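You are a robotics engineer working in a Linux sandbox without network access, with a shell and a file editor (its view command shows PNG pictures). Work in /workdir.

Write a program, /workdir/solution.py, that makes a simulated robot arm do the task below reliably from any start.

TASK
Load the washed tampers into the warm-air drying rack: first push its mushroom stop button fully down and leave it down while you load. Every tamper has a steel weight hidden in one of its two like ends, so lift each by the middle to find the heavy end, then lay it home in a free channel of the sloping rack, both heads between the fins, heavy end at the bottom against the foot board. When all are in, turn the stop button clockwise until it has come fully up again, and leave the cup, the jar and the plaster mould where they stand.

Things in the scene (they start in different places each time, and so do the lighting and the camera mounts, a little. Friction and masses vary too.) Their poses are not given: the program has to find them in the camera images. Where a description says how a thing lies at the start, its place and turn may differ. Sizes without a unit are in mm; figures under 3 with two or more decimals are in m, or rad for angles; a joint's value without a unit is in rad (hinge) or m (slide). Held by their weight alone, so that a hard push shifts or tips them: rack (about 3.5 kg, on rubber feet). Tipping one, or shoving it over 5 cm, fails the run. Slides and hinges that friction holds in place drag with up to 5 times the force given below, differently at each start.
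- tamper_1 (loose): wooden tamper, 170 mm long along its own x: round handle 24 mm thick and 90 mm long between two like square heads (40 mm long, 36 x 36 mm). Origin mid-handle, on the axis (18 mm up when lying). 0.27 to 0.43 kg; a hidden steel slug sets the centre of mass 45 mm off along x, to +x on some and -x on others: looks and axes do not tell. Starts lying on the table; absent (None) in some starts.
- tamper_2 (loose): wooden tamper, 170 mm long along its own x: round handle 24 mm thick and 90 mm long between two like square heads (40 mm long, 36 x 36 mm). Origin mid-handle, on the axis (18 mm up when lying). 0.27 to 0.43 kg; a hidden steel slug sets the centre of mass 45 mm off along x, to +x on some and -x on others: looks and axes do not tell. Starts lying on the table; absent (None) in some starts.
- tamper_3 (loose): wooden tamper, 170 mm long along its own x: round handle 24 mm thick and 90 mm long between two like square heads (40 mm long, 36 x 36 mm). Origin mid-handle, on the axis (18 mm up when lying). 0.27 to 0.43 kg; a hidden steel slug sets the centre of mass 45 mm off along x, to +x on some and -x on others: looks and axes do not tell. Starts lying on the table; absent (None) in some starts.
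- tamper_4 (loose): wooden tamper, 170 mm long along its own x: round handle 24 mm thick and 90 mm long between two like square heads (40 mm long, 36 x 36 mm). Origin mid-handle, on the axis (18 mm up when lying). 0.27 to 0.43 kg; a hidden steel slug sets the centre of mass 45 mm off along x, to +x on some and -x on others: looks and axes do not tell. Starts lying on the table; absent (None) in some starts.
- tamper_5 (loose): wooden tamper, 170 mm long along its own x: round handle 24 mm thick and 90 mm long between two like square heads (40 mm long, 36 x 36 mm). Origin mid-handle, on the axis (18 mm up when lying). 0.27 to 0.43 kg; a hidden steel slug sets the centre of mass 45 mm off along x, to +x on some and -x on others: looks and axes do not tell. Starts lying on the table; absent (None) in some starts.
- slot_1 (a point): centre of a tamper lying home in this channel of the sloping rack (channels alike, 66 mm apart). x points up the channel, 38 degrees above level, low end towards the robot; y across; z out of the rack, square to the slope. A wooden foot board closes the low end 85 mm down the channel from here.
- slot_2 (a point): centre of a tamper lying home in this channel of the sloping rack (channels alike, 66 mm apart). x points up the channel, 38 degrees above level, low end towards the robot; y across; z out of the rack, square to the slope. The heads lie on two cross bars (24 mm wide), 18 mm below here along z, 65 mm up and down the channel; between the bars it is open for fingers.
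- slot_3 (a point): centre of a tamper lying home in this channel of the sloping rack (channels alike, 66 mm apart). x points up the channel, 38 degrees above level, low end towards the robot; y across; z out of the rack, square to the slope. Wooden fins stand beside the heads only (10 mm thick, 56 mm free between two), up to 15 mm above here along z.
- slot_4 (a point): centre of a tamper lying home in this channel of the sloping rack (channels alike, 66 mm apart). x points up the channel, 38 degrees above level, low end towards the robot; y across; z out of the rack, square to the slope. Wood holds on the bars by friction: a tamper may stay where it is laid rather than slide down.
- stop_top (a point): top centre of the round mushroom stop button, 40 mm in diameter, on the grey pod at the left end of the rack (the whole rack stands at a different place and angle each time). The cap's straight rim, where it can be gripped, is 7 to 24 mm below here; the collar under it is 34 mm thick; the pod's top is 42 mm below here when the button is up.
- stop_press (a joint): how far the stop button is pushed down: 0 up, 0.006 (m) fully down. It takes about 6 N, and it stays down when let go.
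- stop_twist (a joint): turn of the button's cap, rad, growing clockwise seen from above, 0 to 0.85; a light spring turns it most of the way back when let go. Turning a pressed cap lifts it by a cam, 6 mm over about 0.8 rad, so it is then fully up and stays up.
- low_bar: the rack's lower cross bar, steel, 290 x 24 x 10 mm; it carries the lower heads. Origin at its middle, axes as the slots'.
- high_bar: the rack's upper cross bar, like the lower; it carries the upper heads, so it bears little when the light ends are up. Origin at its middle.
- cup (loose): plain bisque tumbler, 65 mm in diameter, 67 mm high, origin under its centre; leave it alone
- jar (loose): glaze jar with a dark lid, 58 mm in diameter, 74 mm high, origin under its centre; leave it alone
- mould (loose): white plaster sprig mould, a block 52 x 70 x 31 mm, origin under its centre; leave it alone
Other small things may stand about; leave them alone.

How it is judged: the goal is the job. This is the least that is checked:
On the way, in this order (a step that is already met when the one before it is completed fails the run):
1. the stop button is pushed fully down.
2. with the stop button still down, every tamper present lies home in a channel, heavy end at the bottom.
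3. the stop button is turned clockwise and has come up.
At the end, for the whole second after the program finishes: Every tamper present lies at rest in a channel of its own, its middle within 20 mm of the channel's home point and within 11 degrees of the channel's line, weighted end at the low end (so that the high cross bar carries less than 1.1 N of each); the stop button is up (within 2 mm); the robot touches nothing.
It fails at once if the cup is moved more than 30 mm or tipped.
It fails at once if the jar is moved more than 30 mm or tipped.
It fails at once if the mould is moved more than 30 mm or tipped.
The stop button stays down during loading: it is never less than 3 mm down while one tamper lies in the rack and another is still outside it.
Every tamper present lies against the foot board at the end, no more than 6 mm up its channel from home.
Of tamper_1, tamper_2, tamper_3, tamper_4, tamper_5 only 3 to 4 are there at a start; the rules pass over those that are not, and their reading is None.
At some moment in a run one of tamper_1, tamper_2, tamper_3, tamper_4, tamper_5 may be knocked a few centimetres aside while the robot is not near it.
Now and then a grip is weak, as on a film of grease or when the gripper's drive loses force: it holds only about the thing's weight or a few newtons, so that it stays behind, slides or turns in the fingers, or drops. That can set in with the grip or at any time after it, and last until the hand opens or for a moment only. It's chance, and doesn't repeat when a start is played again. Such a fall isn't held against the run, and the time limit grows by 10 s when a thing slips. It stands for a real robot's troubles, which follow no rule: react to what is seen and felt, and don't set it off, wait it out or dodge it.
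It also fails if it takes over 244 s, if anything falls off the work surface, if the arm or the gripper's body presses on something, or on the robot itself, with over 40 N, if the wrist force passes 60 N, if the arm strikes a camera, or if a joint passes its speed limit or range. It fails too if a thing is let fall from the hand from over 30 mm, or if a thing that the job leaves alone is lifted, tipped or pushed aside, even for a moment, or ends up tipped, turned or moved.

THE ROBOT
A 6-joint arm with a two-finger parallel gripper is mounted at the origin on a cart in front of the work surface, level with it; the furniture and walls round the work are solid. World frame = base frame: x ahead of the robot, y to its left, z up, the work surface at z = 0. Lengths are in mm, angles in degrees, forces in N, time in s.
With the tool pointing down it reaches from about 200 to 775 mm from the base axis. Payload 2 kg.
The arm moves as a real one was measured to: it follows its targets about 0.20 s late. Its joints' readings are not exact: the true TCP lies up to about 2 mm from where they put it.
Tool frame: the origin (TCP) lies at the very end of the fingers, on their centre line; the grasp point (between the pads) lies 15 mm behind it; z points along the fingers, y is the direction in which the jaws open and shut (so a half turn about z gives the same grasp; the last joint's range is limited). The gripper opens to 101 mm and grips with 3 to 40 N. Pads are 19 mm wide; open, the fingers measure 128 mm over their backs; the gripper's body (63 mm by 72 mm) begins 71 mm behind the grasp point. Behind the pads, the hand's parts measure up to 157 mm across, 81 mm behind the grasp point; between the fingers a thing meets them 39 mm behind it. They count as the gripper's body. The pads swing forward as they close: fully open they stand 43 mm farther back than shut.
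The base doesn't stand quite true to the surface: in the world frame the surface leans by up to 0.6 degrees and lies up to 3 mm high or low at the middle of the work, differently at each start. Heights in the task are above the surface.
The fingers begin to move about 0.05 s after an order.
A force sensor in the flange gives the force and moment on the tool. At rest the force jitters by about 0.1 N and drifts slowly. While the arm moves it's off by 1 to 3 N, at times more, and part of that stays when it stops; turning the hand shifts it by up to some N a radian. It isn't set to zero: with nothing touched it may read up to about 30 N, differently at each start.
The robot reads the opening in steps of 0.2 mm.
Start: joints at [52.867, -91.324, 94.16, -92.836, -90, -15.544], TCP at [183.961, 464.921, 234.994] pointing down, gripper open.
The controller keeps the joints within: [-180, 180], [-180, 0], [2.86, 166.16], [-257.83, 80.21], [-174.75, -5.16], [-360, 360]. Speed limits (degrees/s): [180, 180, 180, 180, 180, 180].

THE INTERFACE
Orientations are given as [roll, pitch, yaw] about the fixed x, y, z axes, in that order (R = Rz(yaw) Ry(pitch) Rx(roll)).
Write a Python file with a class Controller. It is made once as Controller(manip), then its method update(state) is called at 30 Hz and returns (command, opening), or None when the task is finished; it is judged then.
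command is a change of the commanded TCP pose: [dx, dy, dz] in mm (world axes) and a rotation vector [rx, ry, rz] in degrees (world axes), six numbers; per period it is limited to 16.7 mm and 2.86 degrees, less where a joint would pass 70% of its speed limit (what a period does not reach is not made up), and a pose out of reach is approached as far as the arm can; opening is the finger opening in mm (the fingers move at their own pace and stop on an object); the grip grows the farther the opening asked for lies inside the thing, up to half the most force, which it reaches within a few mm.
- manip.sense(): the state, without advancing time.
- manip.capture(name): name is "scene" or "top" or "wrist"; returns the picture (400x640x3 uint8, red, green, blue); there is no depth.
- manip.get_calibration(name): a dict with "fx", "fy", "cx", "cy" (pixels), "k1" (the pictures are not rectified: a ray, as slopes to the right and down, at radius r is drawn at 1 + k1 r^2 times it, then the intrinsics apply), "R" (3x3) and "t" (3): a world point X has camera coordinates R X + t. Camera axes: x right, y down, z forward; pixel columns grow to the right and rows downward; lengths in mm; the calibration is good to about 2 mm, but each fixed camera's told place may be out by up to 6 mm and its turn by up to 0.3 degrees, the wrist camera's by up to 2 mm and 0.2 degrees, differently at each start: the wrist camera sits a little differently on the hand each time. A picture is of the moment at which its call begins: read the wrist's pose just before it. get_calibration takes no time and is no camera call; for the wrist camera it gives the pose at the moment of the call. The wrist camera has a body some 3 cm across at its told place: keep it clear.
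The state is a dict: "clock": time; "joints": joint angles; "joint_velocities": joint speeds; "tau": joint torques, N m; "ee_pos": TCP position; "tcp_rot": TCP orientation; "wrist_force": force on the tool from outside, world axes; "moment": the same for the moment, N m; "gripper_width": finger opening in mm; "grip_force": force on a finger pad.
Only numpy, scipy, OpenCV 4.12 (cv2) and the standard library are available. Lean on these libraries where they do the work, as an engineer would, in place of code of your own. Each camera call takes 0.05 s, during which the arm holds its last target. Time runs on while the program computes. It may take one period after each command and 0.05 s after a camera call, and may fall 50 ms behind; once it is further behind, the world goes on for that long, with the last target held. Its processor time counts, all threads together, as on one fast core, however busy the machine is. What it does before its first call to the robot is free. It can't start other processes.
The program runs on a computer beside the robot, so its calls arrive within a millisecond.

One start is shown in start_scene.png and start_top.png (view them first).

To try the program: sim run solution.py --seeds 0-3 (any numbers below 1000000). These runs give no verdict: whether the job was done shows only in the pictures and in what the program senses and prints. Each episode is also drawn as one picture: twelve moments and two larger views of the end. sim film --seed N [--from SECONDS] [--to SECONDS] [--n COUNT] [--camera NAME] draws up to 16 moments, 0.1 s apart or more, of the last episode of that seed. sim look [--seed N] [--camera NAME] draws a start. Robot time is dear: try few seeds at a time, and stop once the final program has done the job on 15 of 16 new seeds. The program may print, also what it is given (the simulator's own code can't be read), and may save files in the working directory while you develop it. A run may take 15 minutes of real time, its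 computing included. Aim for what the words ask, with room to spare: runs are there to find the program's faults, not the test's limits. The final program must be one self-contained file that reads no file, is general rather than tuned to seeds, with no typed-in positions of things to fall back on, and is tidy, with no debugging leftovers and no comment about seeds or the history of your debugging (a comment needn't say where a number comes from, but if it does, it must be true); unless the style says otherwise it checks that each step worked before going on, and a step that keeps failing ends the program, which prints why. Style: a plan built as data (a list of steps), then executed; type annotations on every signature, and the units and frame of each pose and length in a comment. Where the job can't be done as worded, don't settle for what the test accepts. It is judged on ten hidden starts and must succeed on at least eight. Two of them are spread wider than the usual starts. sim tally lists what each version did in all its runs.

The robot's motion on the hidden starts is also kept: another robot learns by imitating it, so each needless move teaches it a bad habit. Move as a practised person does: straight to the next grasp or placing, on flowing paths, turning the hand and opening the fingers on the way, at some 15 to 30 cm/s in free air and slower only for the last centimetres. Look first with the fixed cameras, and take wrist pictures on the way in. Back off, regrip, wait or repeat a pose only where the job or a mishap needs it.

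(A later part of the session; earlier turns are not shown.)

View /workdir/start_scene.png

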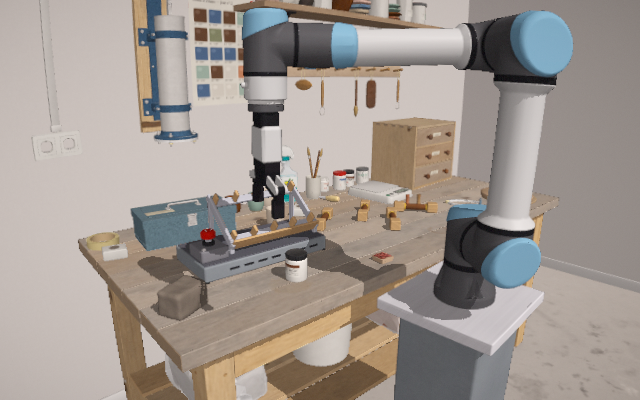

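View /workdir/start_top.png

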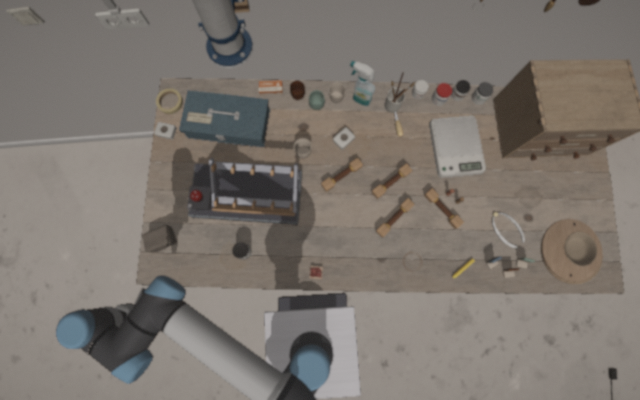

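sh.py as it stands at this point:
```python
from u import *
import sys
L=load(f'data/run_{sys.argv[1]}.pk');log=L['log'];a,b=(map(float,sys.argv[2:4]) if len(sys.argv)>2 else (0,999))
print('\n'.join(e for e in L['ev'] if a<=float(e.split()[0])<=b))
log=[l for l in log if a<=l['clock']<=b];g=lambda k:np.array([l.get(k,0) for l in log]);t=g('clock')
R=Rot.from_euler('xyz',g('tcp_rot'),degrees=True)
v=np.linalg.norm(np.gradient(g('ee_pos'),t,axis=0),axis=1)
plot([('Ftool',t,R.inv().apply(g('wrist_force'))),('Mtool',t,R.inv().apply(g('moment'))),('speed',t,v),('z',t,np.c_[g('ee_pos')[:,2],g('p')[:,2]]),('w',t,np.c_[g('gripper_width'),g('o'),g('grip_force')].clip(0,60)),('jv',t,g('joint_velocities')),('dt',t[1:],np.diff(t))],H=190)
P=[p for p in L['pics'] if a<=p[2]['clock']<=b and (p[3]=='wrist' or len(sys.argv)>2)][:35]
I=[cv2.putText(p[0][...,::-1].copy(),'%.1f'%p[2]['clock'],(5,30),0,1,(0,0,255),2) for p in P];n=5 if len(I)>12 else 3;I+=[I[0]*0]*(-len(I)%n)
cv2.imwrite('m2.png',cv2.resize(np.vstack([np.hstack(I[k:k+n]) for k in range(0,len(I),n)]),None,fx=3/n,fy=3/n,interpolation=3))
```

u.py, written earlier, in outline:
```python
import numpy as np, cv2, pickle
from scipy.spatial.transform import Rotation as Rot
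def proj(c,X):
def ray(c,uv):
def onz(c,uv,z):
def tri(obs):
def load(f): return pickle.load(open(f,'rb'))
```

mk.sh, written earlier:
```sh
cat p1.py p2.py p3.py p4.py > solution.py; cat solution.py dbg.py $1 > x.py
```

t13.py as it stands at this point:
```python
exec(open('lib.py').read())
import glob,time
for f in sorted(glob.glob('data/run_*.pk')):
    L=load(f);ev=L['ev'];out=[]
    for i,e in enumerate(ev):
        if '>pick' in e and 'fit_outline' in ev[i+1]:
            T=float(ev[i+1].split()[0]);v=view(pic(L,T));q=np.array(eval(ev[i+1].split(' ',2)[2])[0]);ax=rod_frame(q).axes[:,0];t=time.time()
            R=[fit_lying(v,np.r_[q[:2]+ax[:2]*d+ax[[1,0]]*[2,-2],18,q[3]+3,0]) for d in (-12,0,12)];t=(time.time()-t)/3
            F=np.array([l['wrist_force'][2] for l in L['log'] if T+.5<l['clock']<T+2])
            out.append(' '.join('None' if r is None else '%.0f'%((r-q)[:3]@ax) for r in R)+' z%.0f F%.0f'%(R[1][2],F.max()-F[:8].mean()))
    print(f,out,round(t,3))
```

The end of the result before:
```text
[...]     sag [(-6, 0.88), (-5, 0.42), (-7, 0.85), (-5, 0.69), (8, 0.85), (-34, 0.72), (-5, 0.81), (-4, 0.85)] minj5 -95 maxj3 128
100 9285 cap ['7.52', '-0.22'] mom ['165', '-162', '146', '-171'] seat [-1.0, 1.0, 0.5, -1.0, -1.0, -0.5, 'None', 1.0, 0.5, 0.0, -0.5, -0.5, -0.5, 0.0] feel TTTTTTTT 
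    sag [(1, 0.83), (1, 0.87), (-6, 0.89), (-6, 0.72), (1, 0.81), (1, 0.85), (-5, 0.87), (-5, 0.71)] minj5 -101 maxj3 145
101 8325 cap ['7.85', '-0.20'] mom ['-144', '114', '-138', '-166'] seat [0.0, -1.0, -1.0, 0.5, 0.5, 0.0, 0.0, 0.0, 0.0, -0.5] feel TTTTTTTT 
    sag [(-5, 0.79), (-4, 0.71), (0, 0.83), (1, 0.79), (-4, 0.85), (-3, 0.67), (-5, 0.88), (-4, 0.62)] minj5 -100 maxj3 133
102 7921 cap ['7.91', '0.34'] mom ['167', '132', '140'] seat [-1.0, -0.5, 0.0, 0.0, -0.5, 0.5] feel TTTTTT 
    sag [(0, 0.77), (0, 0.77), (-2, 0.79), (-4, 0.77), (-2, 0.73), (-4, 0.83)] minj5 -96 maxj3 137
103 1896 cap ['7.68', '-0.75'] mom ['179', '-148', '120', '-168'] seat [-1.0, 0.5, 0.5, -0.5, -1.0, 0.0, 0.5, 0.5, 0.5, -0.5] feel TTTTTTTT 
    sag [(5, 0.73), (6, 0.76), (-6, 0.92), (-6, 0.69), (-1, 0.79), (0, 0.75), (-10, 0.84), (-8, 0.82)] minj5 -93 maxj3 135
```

```bash
cd /workdir; python3 sh.py 9285 0 99 | grep -A3 -B3 "find_seat None"; cat > t16.py <<'E'
exec(open('solution.py').read().replace('    proper = ','    print(seats[best],rings[best],pose.round(1),share)\n    proper = '))
from u import *
exec(open('lib.py').read().split('read())')[1])
L=load('data/run_9285.pk');p=pic(L,41.6);v=view(p);e=[e for e in L['ev'] if e.startswith('41.6') and '38.0]' in e][0];S=rod_frame(np.array(eval(e.split(' ',2)[2])[0]))
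for c in CHANNELS: find_seat(v,S,c)
im=cv2.resize(p[0][...,::-1],None,fx=2,fy=2);draw(v,im,TAMPER,S@rod_frame(np.array([0,99,0,0,0.])),2);cv2.imwrite('m2.png',im)
E
python3 t16.py; sim film --seed 1 --from 26.6 --to 28.2 --n 12 --camera scene; cp $(ls -t pics/part*|head -1) m3.png
```

View /workdir/m.png

View /workdir/m2.png

View /workdir/m3.png

```text
40.9 <feel True
41.6 fit_outline ([483.1, 134.7, 135.3, 1.4, 38.0], 0.91)
41.6 fit_outline ([1.0, 106.5, -0.0, -0.7, -0.1], 0.25)
41.6 find_seat None
41.6 fit_outline ([1.0, 37.3, -0.6, -0.4, -0.4], 0.47)
41.6 find_seat [1.0, 37.3, 0.0]
41.6 fit_outline ([0.5, -33.4, -0.1, -0.7, 0.1], 0.72)
[  1.  106.5   0. ] 0.33126112073659897 [ 1.000e+00  1.061e+02 -0.000e+00 -1.200e+00 -1.000e-01] 0.26785714285714285
[ 1. 38.  0.] 0.3325239022572835 [ 1.  36.9 -0.6 -0.5 -0.4] 0.5
[  0.5 -33.    0. ] 0.3841588745514552 [  0.5 -33.5  -0.2  -0.7   0.1] 0.675
[  0.  -96.5   0. ] 0.31596116721630096 [  0.  -97.   -0.2   0.    0.2] 0.5084745762711864
picture: /workdir/pics/part_5_1.png
```

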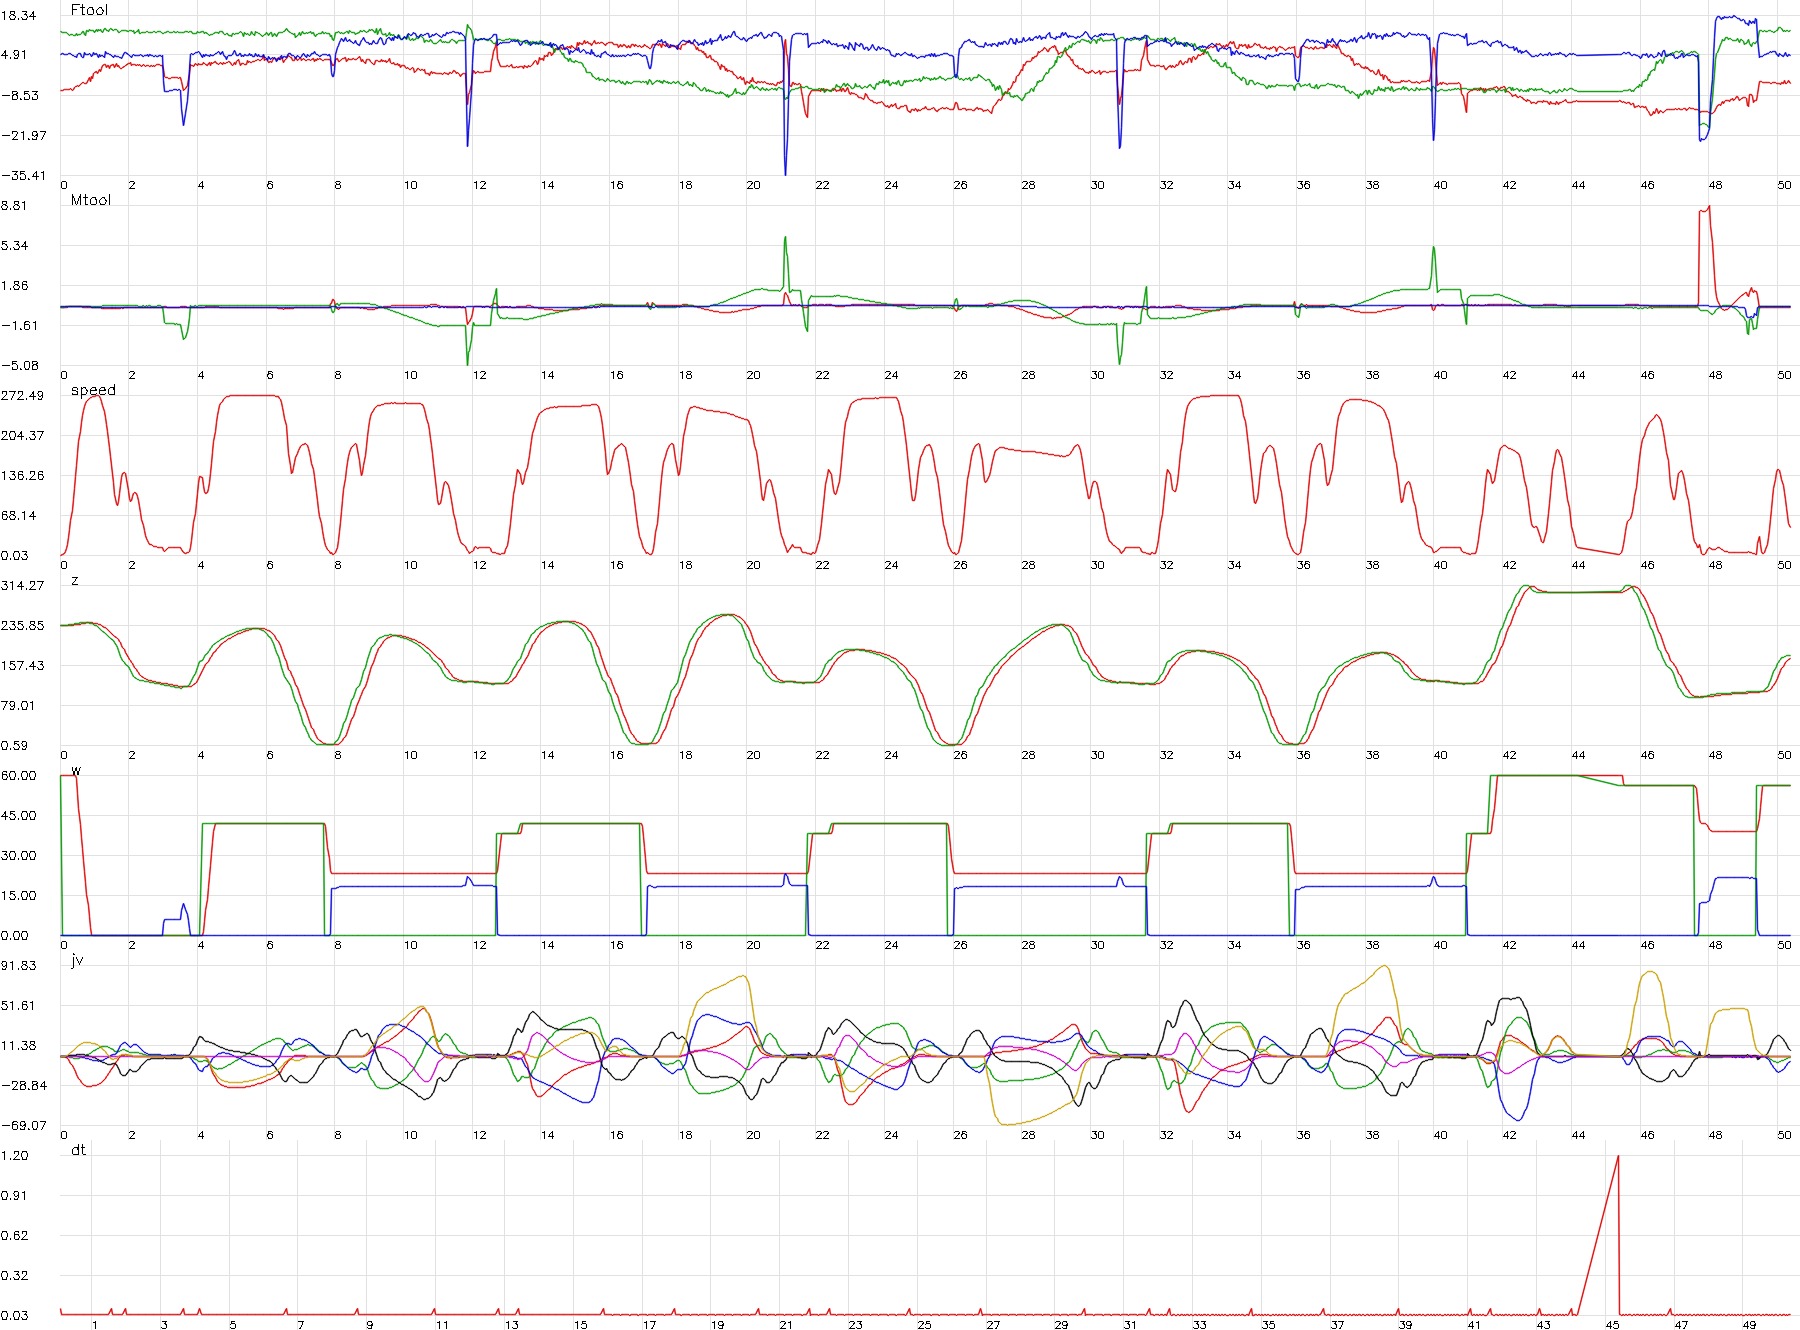

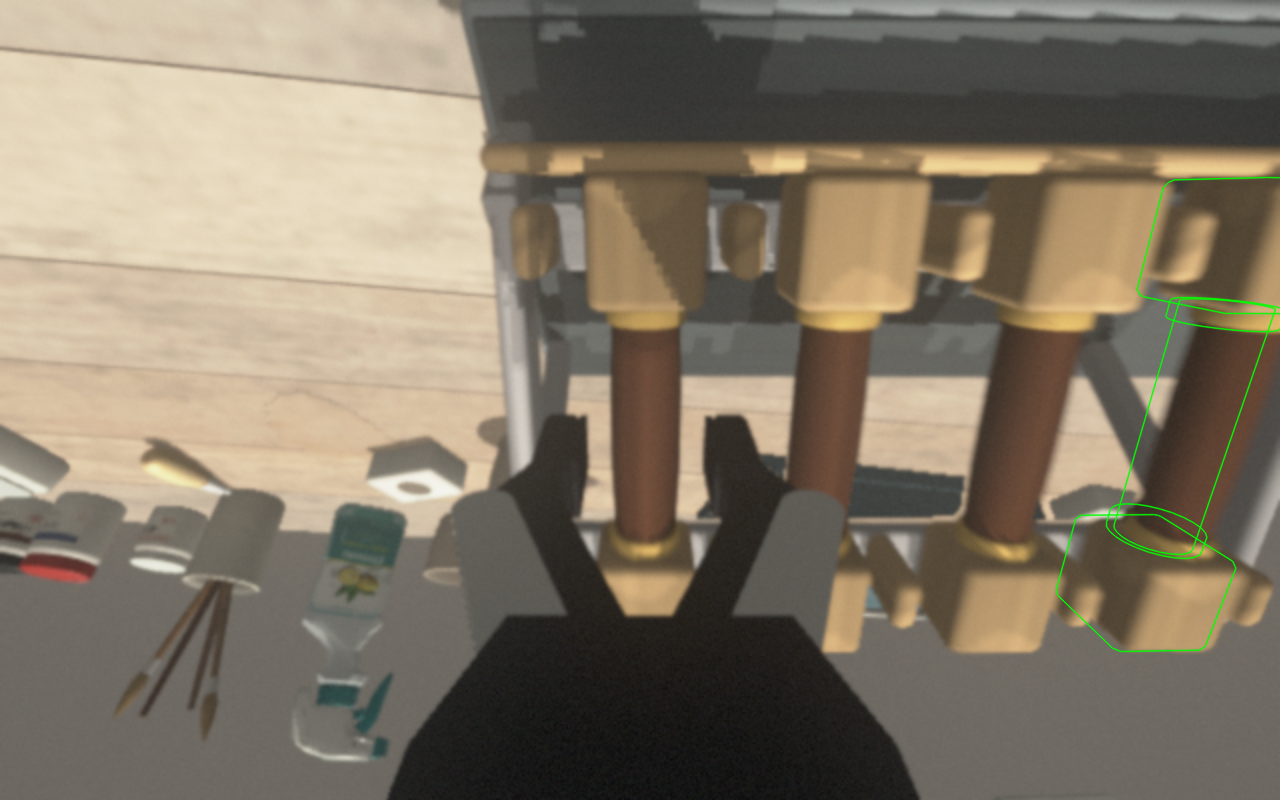

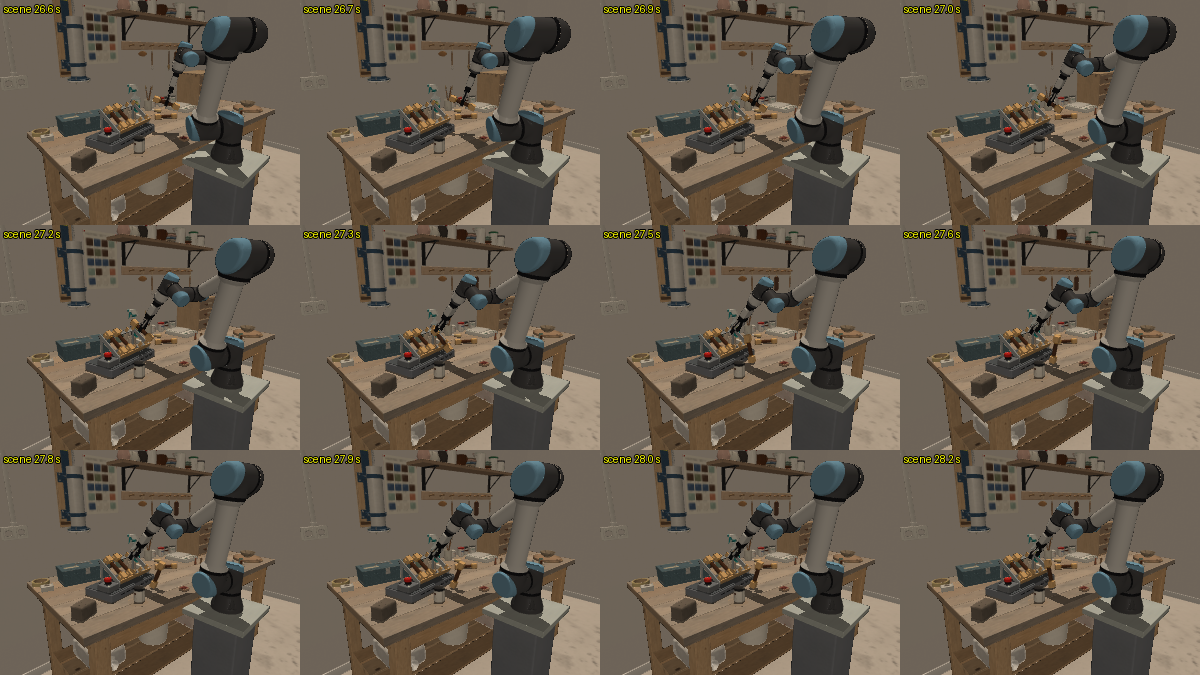

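```bash
cd /workdir; cat > t17.py <<'E'
exec(open('lib.py').read())
import glob
I=[]
for f in sorted(glob.glob('data/run_*.pk')):
    L=load(f);ev=L['ev'];ix=[i for i,e in enumerate(ev) if '>twist' in e]
    if not ix: continue
    i=ix[0];t0=float(ev[i].split()[0]);t1=float(ev[i+1].split()[0]);lg=[l for l in L['log'] if t0<l['clock']<t1];F=np.array([l['wrist_force'] for l in lg]);F-=F[3]
    rk=np.array(eval([e for e in ev[:i] if '38.0]' in e][-1].split(' ',2)[2])[0]);r0=np.array(eval([e for e in ev if '38.0]' in e][2].split(' ',2)[2])[0])
    ax=tool_axes(lg[0]['p']);d=lambda p:((p[:3]-lg[0]['p'][:3])@ax).round(1)
    print(f,ev[i-1][-5:],'yaw',round(lg[0]['p'][3]),'end',d(lg[-1]['p'])[:2],'rack',d(level(rk).to_parent(BUTTON)),'first',d(level(r0).to_parent(BUTTON)),'F',(F[:18]@ax)[np.linalg.norm(F[:18],axis=1).argmax()].round())
    if '9285' in f or '1896' in f or '7921' in f:
        p=pic(L,float(ev[i-1].split()[0]));v=view(p);im=cv2.resize(p[0][...,::-1],None,fx=3,fy=3);draw(v,im,[CAP],rod_frame(np.array(eval(ev[i-1].split(' ',2)[2])[0])),3);I.append(im[100:900,650:1290])
cv2.imwrite('m2.png',np.hstack(I))
E
python3 t17.py; sim film --seed 1 --from 28.2 --to 30 --n 4 --camera scene; cp $(ls -t pics/part*|head -1) m3.png
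```

View /workdir/m2.png

View /workdir/pics/film_49_1.png

```text
data/run_1633.pk 0.46) yaw 109 end [-1.1  1. ] rack [ -1.1   2.8 -30. ] first [ -1.7  -3.3 -30. ] F [ -0. -19. -21.]
data/run_1896.pk 0.33) yaw 122 end [-0.1 -3.7] rack [  0.   -0.1 -30. ] first [ -0.3  -9.2 -28.6] F [  0. -25. -26.]
data/run_2162.pk 0.60) yaw -72 end [ 0.9 -1.1] rack [  0.2  -1.3 -30. ] first [  0.6   1.3 -29.3] F [  1.   3. -14.]
data/run_218.pk 0.31) yaw -59 end [-0.9  0.7] rack [ -0.1   0.2 -30. ] first [  0.2   3.4 -29.1] F [  1.  20. -22.]
data/run_2683.pk 0.48) yaw 106 end [ 2.6 -0.3] rack [ -1.6   4.2 -30. ] first [  2.1  -2.1 -27.9] F [  0.   3. -10.]
data/run_308.pk 0.40) yaw -75 end [ 0.6 -1. ] rack [  2.3  -1.4 -30. ] first [  2.8   2.8 -30. ] F [ -0.   2. -12.]
data/run_3648.pk 0.52) yaw -244 end [0.3 0.6] rack [ -0.7   1.6 -30. ] first [ -1.2  -2.6 -28.6] F [ -0.  -6. -15.]
data/run_3865.pk 0.42) yaw -68 end [-0.5  1.7] rack [  0.2  -0.7 -29.7] first [ -0.1   2.1 -29.5] F [  1.   4. -14.]
data/run_3943.pk 0.31) yaw 121 end [-1.4 -3.6] rack [ -0.1   0.1 -30. ] first [ -1.5  -2.6 -29.5] F [  1. -17. -16.]
data/run_4095.pk 0.50) yaw 103 end [ 0.9 -1.1] rack [ -0.    3.2 -30. ] first [ -0.2  -2.9 -29.4] F [ -2. -11. -17.]
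data/run_6003.pk 0.44) yaw -256 end [ 0. -3.] rack [  0.3   1.3 -30. ] first [ -1.   -5.4 -28.3] F [ -0. -26. -27.]
data/run_7921.pk 0.50) yaw -70 end [-0.8  0.5] rack [ -0.7  -2.2 -30. ] first [ -1.7   2.3 -28.2] F [  1.  17. -22.]
data/run_8325.pk 0.29) yaw -243 end [-1.4  2.6] rack [  0.   -0.2 -30. ] first [  0.3  -5.2 -28.6] F [ -0. -14. -19.]
data/run_9227.pk 0.50) yaw 105 end [-0.7 -1.2] rack [ -0.6   2.3 -30. ] first [  0.4  -1.5 -30.1] F [ -1.  -6. -14.]
data/run_9285.pk 0.27) yaw -244 end [ 0.  -1.3] rack [  0.   -0.1 -30. ] first [ -0.8  -6.5 -29.7] F [ -1. -24. -29.]
picture: /workdir/pics/part_6_1.png
```

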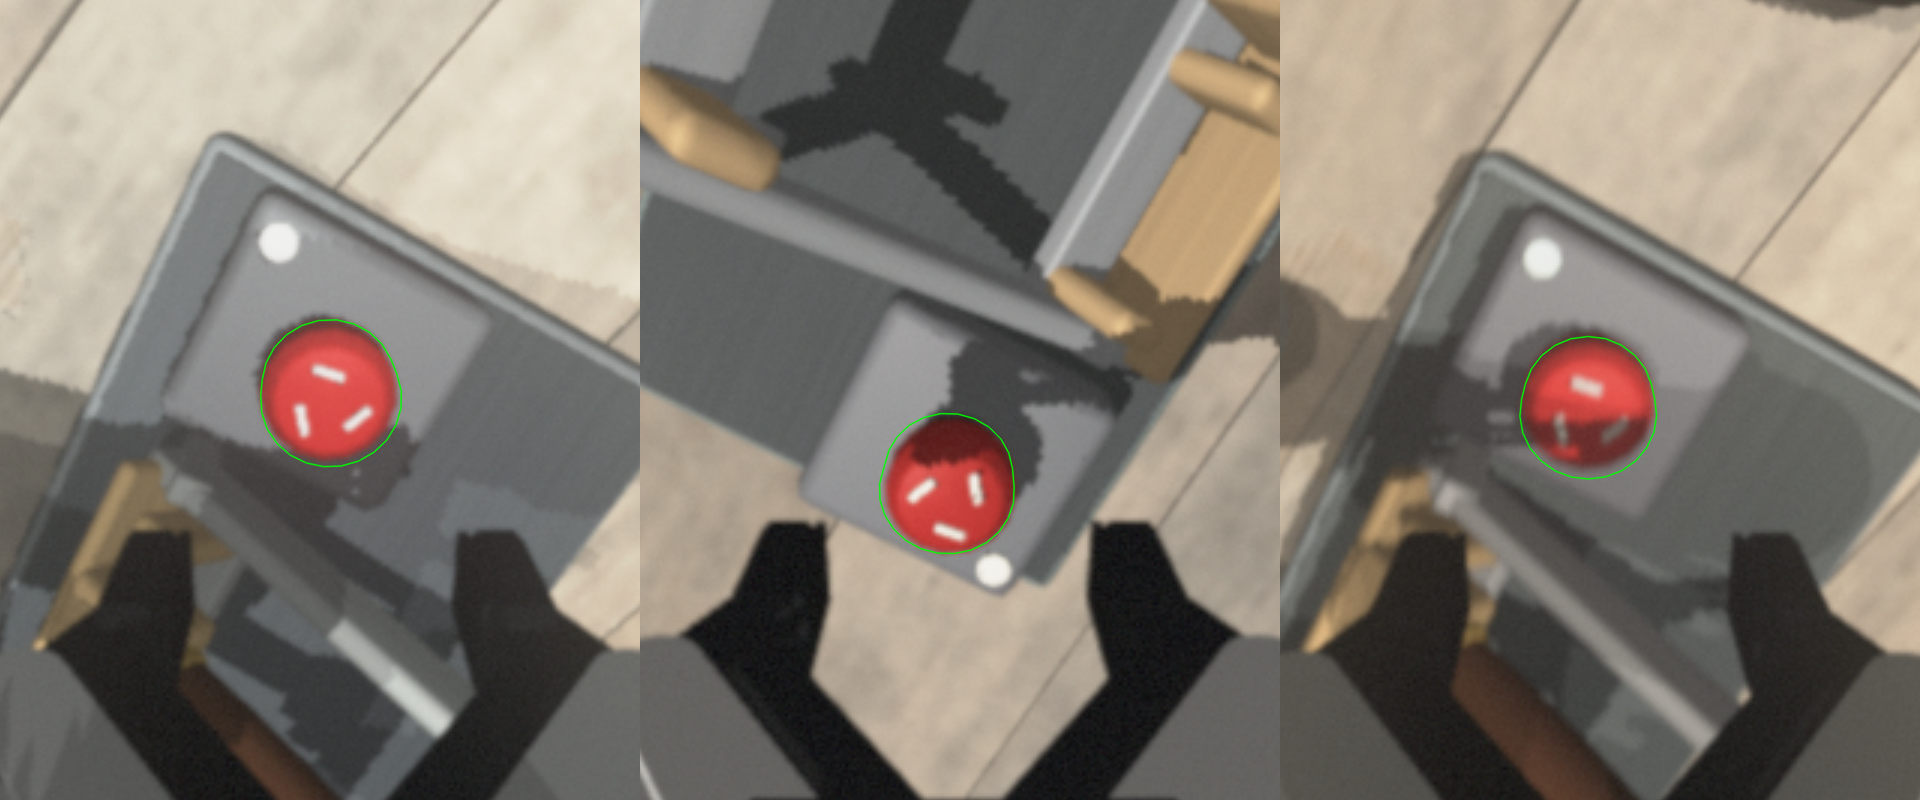

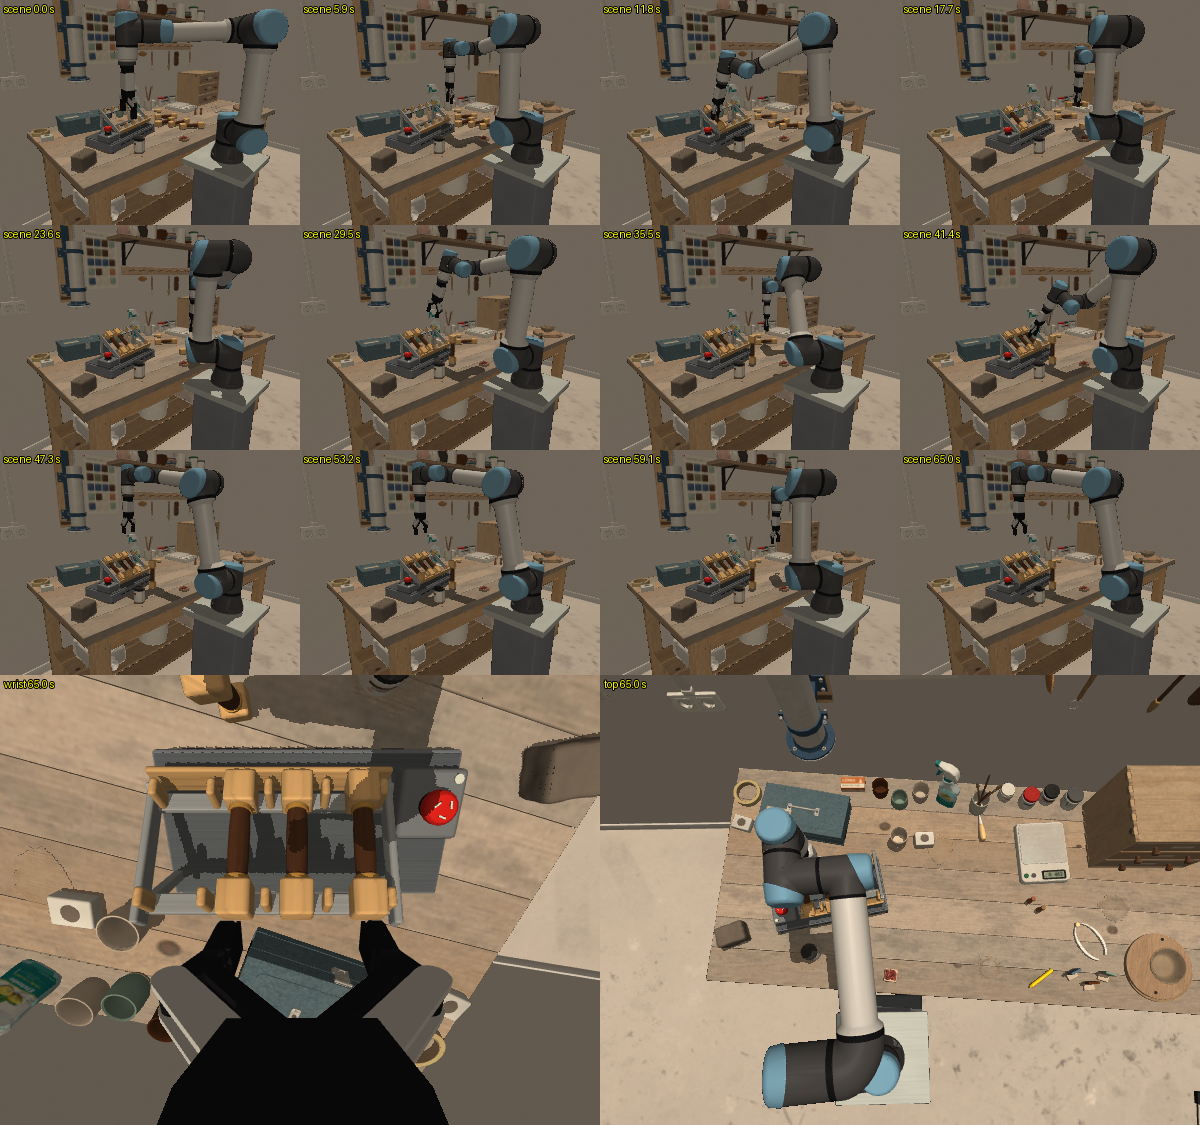

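```bash
cd /workdir; cat p2.py
```

```bash
cd /workdir; cat p4.py
```

```bash
cd /workdir; cat p1.py p3.py; cat mk.sh ed.py
```

```text

# ------------------------------------------------------------------------------------------ the things

SLOPE = 38.0                                   # degrees, rise of the channels
HOME_HEIGHT = 138.0                            # mm, the slope frame's origin above the table
CHANNELS = (99.0, 33.0, -33.0, -99.0)          # mm, slope y of the home points
FINS = (-132.0, -66.0, 0.0, 66.0, 132.0)       # mm, slope y
BUTTON = np.array([-37.0, 199.0, -9.5])        # mm, top of the raised cap, in the slope frame laid level
BUTTON_TRAVEL = 6.0                            # mm
AXIS_HEIGHT = 18.0                             # mm, a lying tamper's axis above what it lies on

CAP = Part(lathe([(19, -24), (20, -22), (20, -7), (17.5, -3), (12, -0.6)]), RED)   # origin at its top, z up
RACK_WOOD = [Part(box((x, y, -1), (22.5, 10, 35), 4)) for x in (-65, 65) for y in FINS]   # slope frame
RACK_WOOD.append(Part(box((-89.5, 0, -5), (9, 288, 37), 3)))
RACK = [*RACK_WOOD, Part((CAP.points + BUTTON) @ turn(Y_AXIS, -SLOPE), RED)]
RACK_SOLID = np.vstack(                        # mm, slope frame: fins, bars, side rails, foot board, base top
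    [lattice((x, y, -1), (22, 10, 33)) for x in (-65, 65) for y in FINS]
    + [lattice((x, 0, -23), (24, 290, 9)) for x in (-65, 65)]
    + [lattice((0, y, -12), (180, 8, 24)) for y in (-143, 143)]
    + [lattice((-89.5, 0, -5), (9, 288, 37)), lattice((0, 45, -92), (200, 396, 0))[::2] @ turn(Y_AXIS, -SLOPE)])

TAMPER = [Part(box((x, 0, 0), (40, 36, 36), 2.5)) for x in (-65, 65)]                     # tamper frame
TAMPER.append(Part(lathe([(12, -45), (12, 45)])[:, [2, 0, 1]]))
TAMPER.extend(Part(lathe([(14.5, x - 3), (14.5, x + 3)])[:, [2, 0, 1]], traced=False) for x in (-42, 42))
TAMPER_CORNERS = np.array(list(itertools.product((-85, -45, 0, 45, 85), (-18, 18), (-18, 18))), float)
TAMPER_SOLID = np.vstack([lattice((x, 0, 0), (40, 36, 36)) for x in (-65, 65)] + [lattice((0, 0, 0), (90, 24, 17))])
TAMPER_PROBES = np.array(                      # mm, tamper frame: 4 in each head, 4 in the handle, 10 beside
    [(s * x, y, 0) for s in (-1, 1) for x in (54, 77) for y in (-10, 10)]
    + [(x, 0, 0) for x in (-31, -12, 12, 31)]
    + [(x, s * y, 0) for x, y in ((-65, 31), (-22, 22), (0, 22), (22, 22), (65, 31)) for s in (-1, 1)], float)
LIKE_A_TAMPER = 0.03                           # least likeness that counts as a tamper


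def level(rack: Array) -> Frame:
    """The slope frame of a rack pose, laid level."""
    return Frame(turn(Z_AXIS, rack[3]), rack[:3])


def rack_distance(rack: Array, points: Array) -> Array:
    """A lower bound (mm) on the distance of world points from the rack with its load."""
    x, y, z = np.moveaxis(level(rack).to_local(points), -1, 0)
    out = z * np.cos(np.radians(SLOPE)) - x * np.sin(np.radians(SLOPE))
    shelf = np.max([out - 18, np.abs(y) - 148, np.abs(x) - 88, z - 67], axis=0)
    base = np.max([z + 92, np.abs(y - 45) - 198, np.abs(x) - 100], axis=0)
    pod = np.max([z - BUTTON[2], np.abs(y - BUTTON[1]) - 40, np.abs(x - BUTTON[0]) - 42], axis=0)
    return np.min([shelf, base, pod], axis=0)


def find_rack(top: View) -> Optional[Array]:
    """The rack's pose (world) from the top picture: a red cap with the rows of fins beside it."""
    red = top.features[..., RED]
    _, _, stats, centres = cv2.connectedComponentsWithStats((red > np.median(red) + 0.45).astype(np.uint8))
    probes = np.array([(x, y + gap, 8) for gap in (0, 33) for x in (-65, 65) for y in FINS[:-1]]
                      + [(x, y, z) for x, z in ((-89, 0), (0, -20)) for y in np.linspace(-130, 130, 8)])
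    signs = np.repeat([1, -1, 1, -1], 8) / 16
    best, best_score = None, 0.06
    for centre in centres[1:][stats[1:, cv2.CC_STAT_AREA] > 40]:
        cap = top.back_project(centre, HOME_HEIGHT + BUTTON[2] - 10)
        poses = np.array([[*(cap - turn(Z_AXIS, yaw) @ (BUTTON - 10 * Z_AXIS)), yaw, SLOPE]
                          for yaw in np.arange(-90, 90, 1.5)])
        scores = top.sample(top.project(placed(poses, probes)))[..., WOOD] @ signs
        if scores.max() > best_score:
            best, best_score = poses[scores.argmax()], scores.max()
    return None if best is None else fit_outline([top], RACK, best, (10, 10, 0, 3, 0), (10, 6))[0]


def placed(poses: Array, points: Array) -> Array:
    """The points (mm, own frame) of a thing at each of many poses (as for rod_frame): n x m x 3."""
    heading, rise = np.radians(poses[:, 3]), np.radians(poses[:, 4])
    ahead = np.c_[np.cos(heading) * np.cos(rise), np.sin(heading) * np.cos(rise), np.sin(rise)]
    across = np.c_[-np.sin(heading), np.cos(heading), 0 * rise]
    return points @ np.stack([ahead, across, np.cross(ahead, across)], axis=1) + poses[:, None, :3]


def likeness(view: View, probes: Array) -> Array:
    """How much the picture looks like a tamper at each set of placed TAMPER_PROBES (mm, world)."""
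    seen = view.sample(view.project(probes))
    known = seen[..., BRIGHT] > DARKEST
    groups = np.eye(4, dtype=np.float32)[np.repeat([0, 1, 2, 3], [4, 4, 4, 10])]
    counts = known @ groups
    wood, red, bright = ((seen[..., k] * known) @ groups / np.maximum(counts, 1e-3) for k in range(3))
    heads = counts[:, :2] >= 2
    colour = np.minimum(np.where(heads, wood[:, :2], 9).min(1), wood[:, 2]) - wood[:, 3]
    dark_handle = (bright[:, :2] * heads).sum(1) / np.maximum(heads.sum(1), 1) - bright[:, 2]
    visible = heads.any(1) & (counts[:, 2] >= 1) & (counts[:, 3] >= 2) & (red[:, 2] > red[:, 3] + 0.03)
    return visible * np.clip(colour, 0, 0.3) * np.clip(dark_handle, 0, 1.2) * (0.6 + 0.2 * heads.sum(1))


def lying_tampers(view: View, centre: Array, half_size: Sequence[float]) -> list[Array]:
    """Poses (world) of tampers lying flat within `half_size` (mm, x and y) of `centre`, likeliest first."""
    x, y = np.meshgrid(*(np.arange(c - h, c + h + 1, 6.0) for c, h in zip(centre, half_size)))
    spots = np.dstack([x, y, np.full_like(x, centre[2])])
    seen = view.sample(view.project(spots))
    known = seen[..., BRIGHT] > DARKEST
    if not known.any():
        return []
    usual = np.median(seen[known], axis=0)
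    handle = np.minimum(seen[..., WOOD] - usual[WOOD], seen[..., RED] - usual[RED])
    handle[~known | (seen[..., BRIGHT] > usual[BRIGHT] - 0.25)] = 0
    spots = spots[handle > max(0.05, np.sort(handle, axis=None)[-600:][0])]
    headings = np.arange(0, 180, 7.5)
    poses = np.c_[np.repeat(spots, len(headings), axis=0), np.tile(headings, len(spots))]
    poses = np.c_[poses, np.zeros(len(poses))]
    scores = likeness(view, placed(poses, TAMPER_PROBES)) if len(poses) else np.zeros(1)
    found, least = [], max(LIKE_A_TAMPER, 0.35 * scores.max())
    while scores.max() > least:
        found.append(poses[scores.argmax()])
        offset = np.abs(rod_frame(found[-1]).to_local(poses[:, :3]))
        scores[(offset[:, 0] < 110) & (offset[:, 1] < 27)] = 0
    return found


def loose_tampers(views: Sequence[View], centre: Array) -> list[Array]:
    """Poses (world) of tampers at any height and slant within 200 mm of `centre`, from two pictures."""
    x, y, z = np.meshgrid(*(np.arange(c - 200, c + 200, 7.0) for c in centre[:2]), np.arange(15, 220, 7.0))
    spots = np.stack([x, y, z], axis=-1).reshape(len(x), -1, 3)
    handle = np.ones(spots.shape[:2], bool)
    for view in views:
        seen = view.sample(view.project(spots))
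        handle &= (seen[..., RED] > 0.22) & (seen[..., WOOD] > 0.14) & (seen[..., BRIGHT] < 4.5)
    spots = spots[handle]
    if not len(spots):
        return []
    spots = np.random.default_rng(0).permutation(spots)[:900]
    slants = np.array(list(itertools.product(np.arange(0, 180, 10), np.arange(-60, 61, 15))))
    poses = np.c_[np.repeat(spots, len(slants), axis=0), np.tile(slants, (len(spots), 1))]
    poses = poses[poses[:, 2] - 85 * np.abs(np.sin(np.radians(poses[:, 4]))) > 5]
    scores = np.concatenate([np.min([likeness(view, placed(batch, TAMPER_PROBES)) for view in views], axis=0)
                             for batch in np.array_split(poses, 1 + len(poses) // 10000)])
    centres = views[0].project(poses[:, :3])
    fits = []
    while scores.max() > LIKE_A_TAMPER and len(fits) < 10:
        near = np.flatnonzero(np.linalg.norm(poses[:, :3] - poses[scores.argmax(), :3], axis=1) < 25)
        pose, share = max((fit_outline(views, TAMPER, poses[k], (12, 12, 12, 10, 15), (14, 8, 4, 2))
                           for k in near[np.argsort(-scores[near])[:12:4]]), key=lambda fit: fit[1])
        fits.append((pose, share))
        scores[near] = 0
        if share > 0.55:
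            scores[(np.linalg.norm(centres - views[0].project(pose[:3]), axis=1) < 30)
                   & (np.abs(wrap(poses[:, 3] - pose[3], 180)) < 30)] = 0
    tampers: list[Array] = []
    for pose, share in sorted(fits, key=lambda fit: -fit[1]):
        if share > 0.33 and all(apart(pose, other, view) > 22 for other in tampers for view in views):
            tampers.append(pose)
    return tampers


def apart(one: Array, other: Array, view: Optional[View] = None) -> float:
    """How far the heads of two tamper poses lie from each other, either way round: mm, or pixels in a view."""
    heads = placed(np.array([one, other]), np.array([-65 * X_AXIS, 65 * X_AXIS]))
    if view:
        heads = view.project(heads)
    return float(min(np.linalg.norm(heads[0] - heads[1, ::way], axis=1).mean() for way in (1, -1)))


def lies_flat(tamper: Array) -> bool:
    """Whether a tamper pose (world) is that of one lying on the table."""
    return bool(abs(tamper[4]) < 7 and tamper[2] < AXIS_HEIGHT + 12)


def fit_lying(view: View, guess: Array) -> Optional[Array]:
    """The exact pose (world) of a tamper from a wrist picture; None unless it lies flat on the table."""
    tamper = fit_outline([view], TAMPER, guess, (12, 12, 0, 6, 0), (18, 14))[0]
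    tamper = fit_outline([view], TAMPER, tamper, (8, 8, 3, 4, 0), (9, 5, 2))[0]
    unbound, share = fit_outline([view], TAMPER, tamper, (8, 8, 8, 4, 8), (9, 5, 2))
    return tamper if share > 0.35 and lies_flat(unbound) else None


def find_seat(view: View, slope: Frame, channel: float) -> Optional[Array]:
    """Where (mm, slope frame) the middle of a tamper lying in a channel is; None if none lies properly in it.

    The heads merge with the fins and the foot board, so this goes by the brass rings at the handle's ends.
    """
    eye = slope.to_local(view.eye) - channel * Y_AXIS
    facing = eye * [0, 1, 1] / np.linalg.norm(eye[1:])
    aside = np.cross(X_AXIS, facing)
    seats = np.array(list(itertools.product(np.arange(-4, 32, 0.5), channel + np.arange(-10, 11, 2.5), [0])))

    def step(channels: Sequence[float], inner: list[Array], outer: list[Array]) -> Array:
        """For each seat, the mean colour step between pairs of points (mm, tamper frame) that are in view."""
        first, second = (view.sample(view.project(slope.to_parent(seats[:, None] + np.array(points))))
                         for points in (inner, outer))
        known = np.minimum(first, second)[..., BRIGHT] > DARKEST
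        return ((first - second) @ channels * known).sum(1) / np.maximum(known.sum(1), 3)

    ends = [end for end in (-1, 1) if end * eye[0] < 45 + 0.5 * eye[2]]     # the rings that no head hides
    rings = step((1, -1, 0), *([end * x * X_AXIS + 12 * facing + y * aside for end in ends for y in (-4, 0, 4)]
                               for x in (40.5, 37.5)))
    sides = step((1, 1, 0), *([x * X_AXIS + side * y * aside for side in (-1, 1) for x in (-20, 0, 20)]
                              for y in (9.5, 14.5)))
    best = np.argmax(rings + sides)
    hiding = [Part(part.points - seats[best], traced=False) for part in RACK_WOOD]
    pose, share = fit_outline([view], TAMPER + hiding, np.r_[seats[best], 0, 0], (0, 3, 1, 3, 1), (6, 3, 2),
                              lambda pose: slope @ rod_frame(pose))
    proper = rings[best] > 0.12 and share > 0.3 and abs(pose[2]) < 6 and abs(pose[4]) < 6
    return np.append(pose[:2], 0) if proper else None


def things_beside(view: View, tamper: Array) -> Array:
    """World points (mm) that fill whatever pale or grey things stand on the table by a lying tamper's handle."""
    along, across = np.meshgrid(np.arange(-120, 121, 3.0), np.arange(-120, 121, 3.0))
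    spots = rod_frame(tamper).to_parent(np.dstack([along, across, np.full_like(along, -AXIS_HEIGHT)]))
    seen = view.sample(view.project(spots))
    lit = seen[..., BRIGHT] > 3.8
    warmth = seen[..., WOOD] + seen[..., RED]
    grey = lit & (warmth < np.median(warmth[lit]) - 0.08)
    grey = cv2.morphologyEx(grey.astype(np.uint8), cv2.MORPH_OPEN, np.ones((5, 5))) > 0
    footprint = spots[grey & (np.abs(along) < 45) & (np.abs(across) < 65)]
    return np.vstack([footprint + height * Z_AXIS for height in (10, 22, 34)])
```

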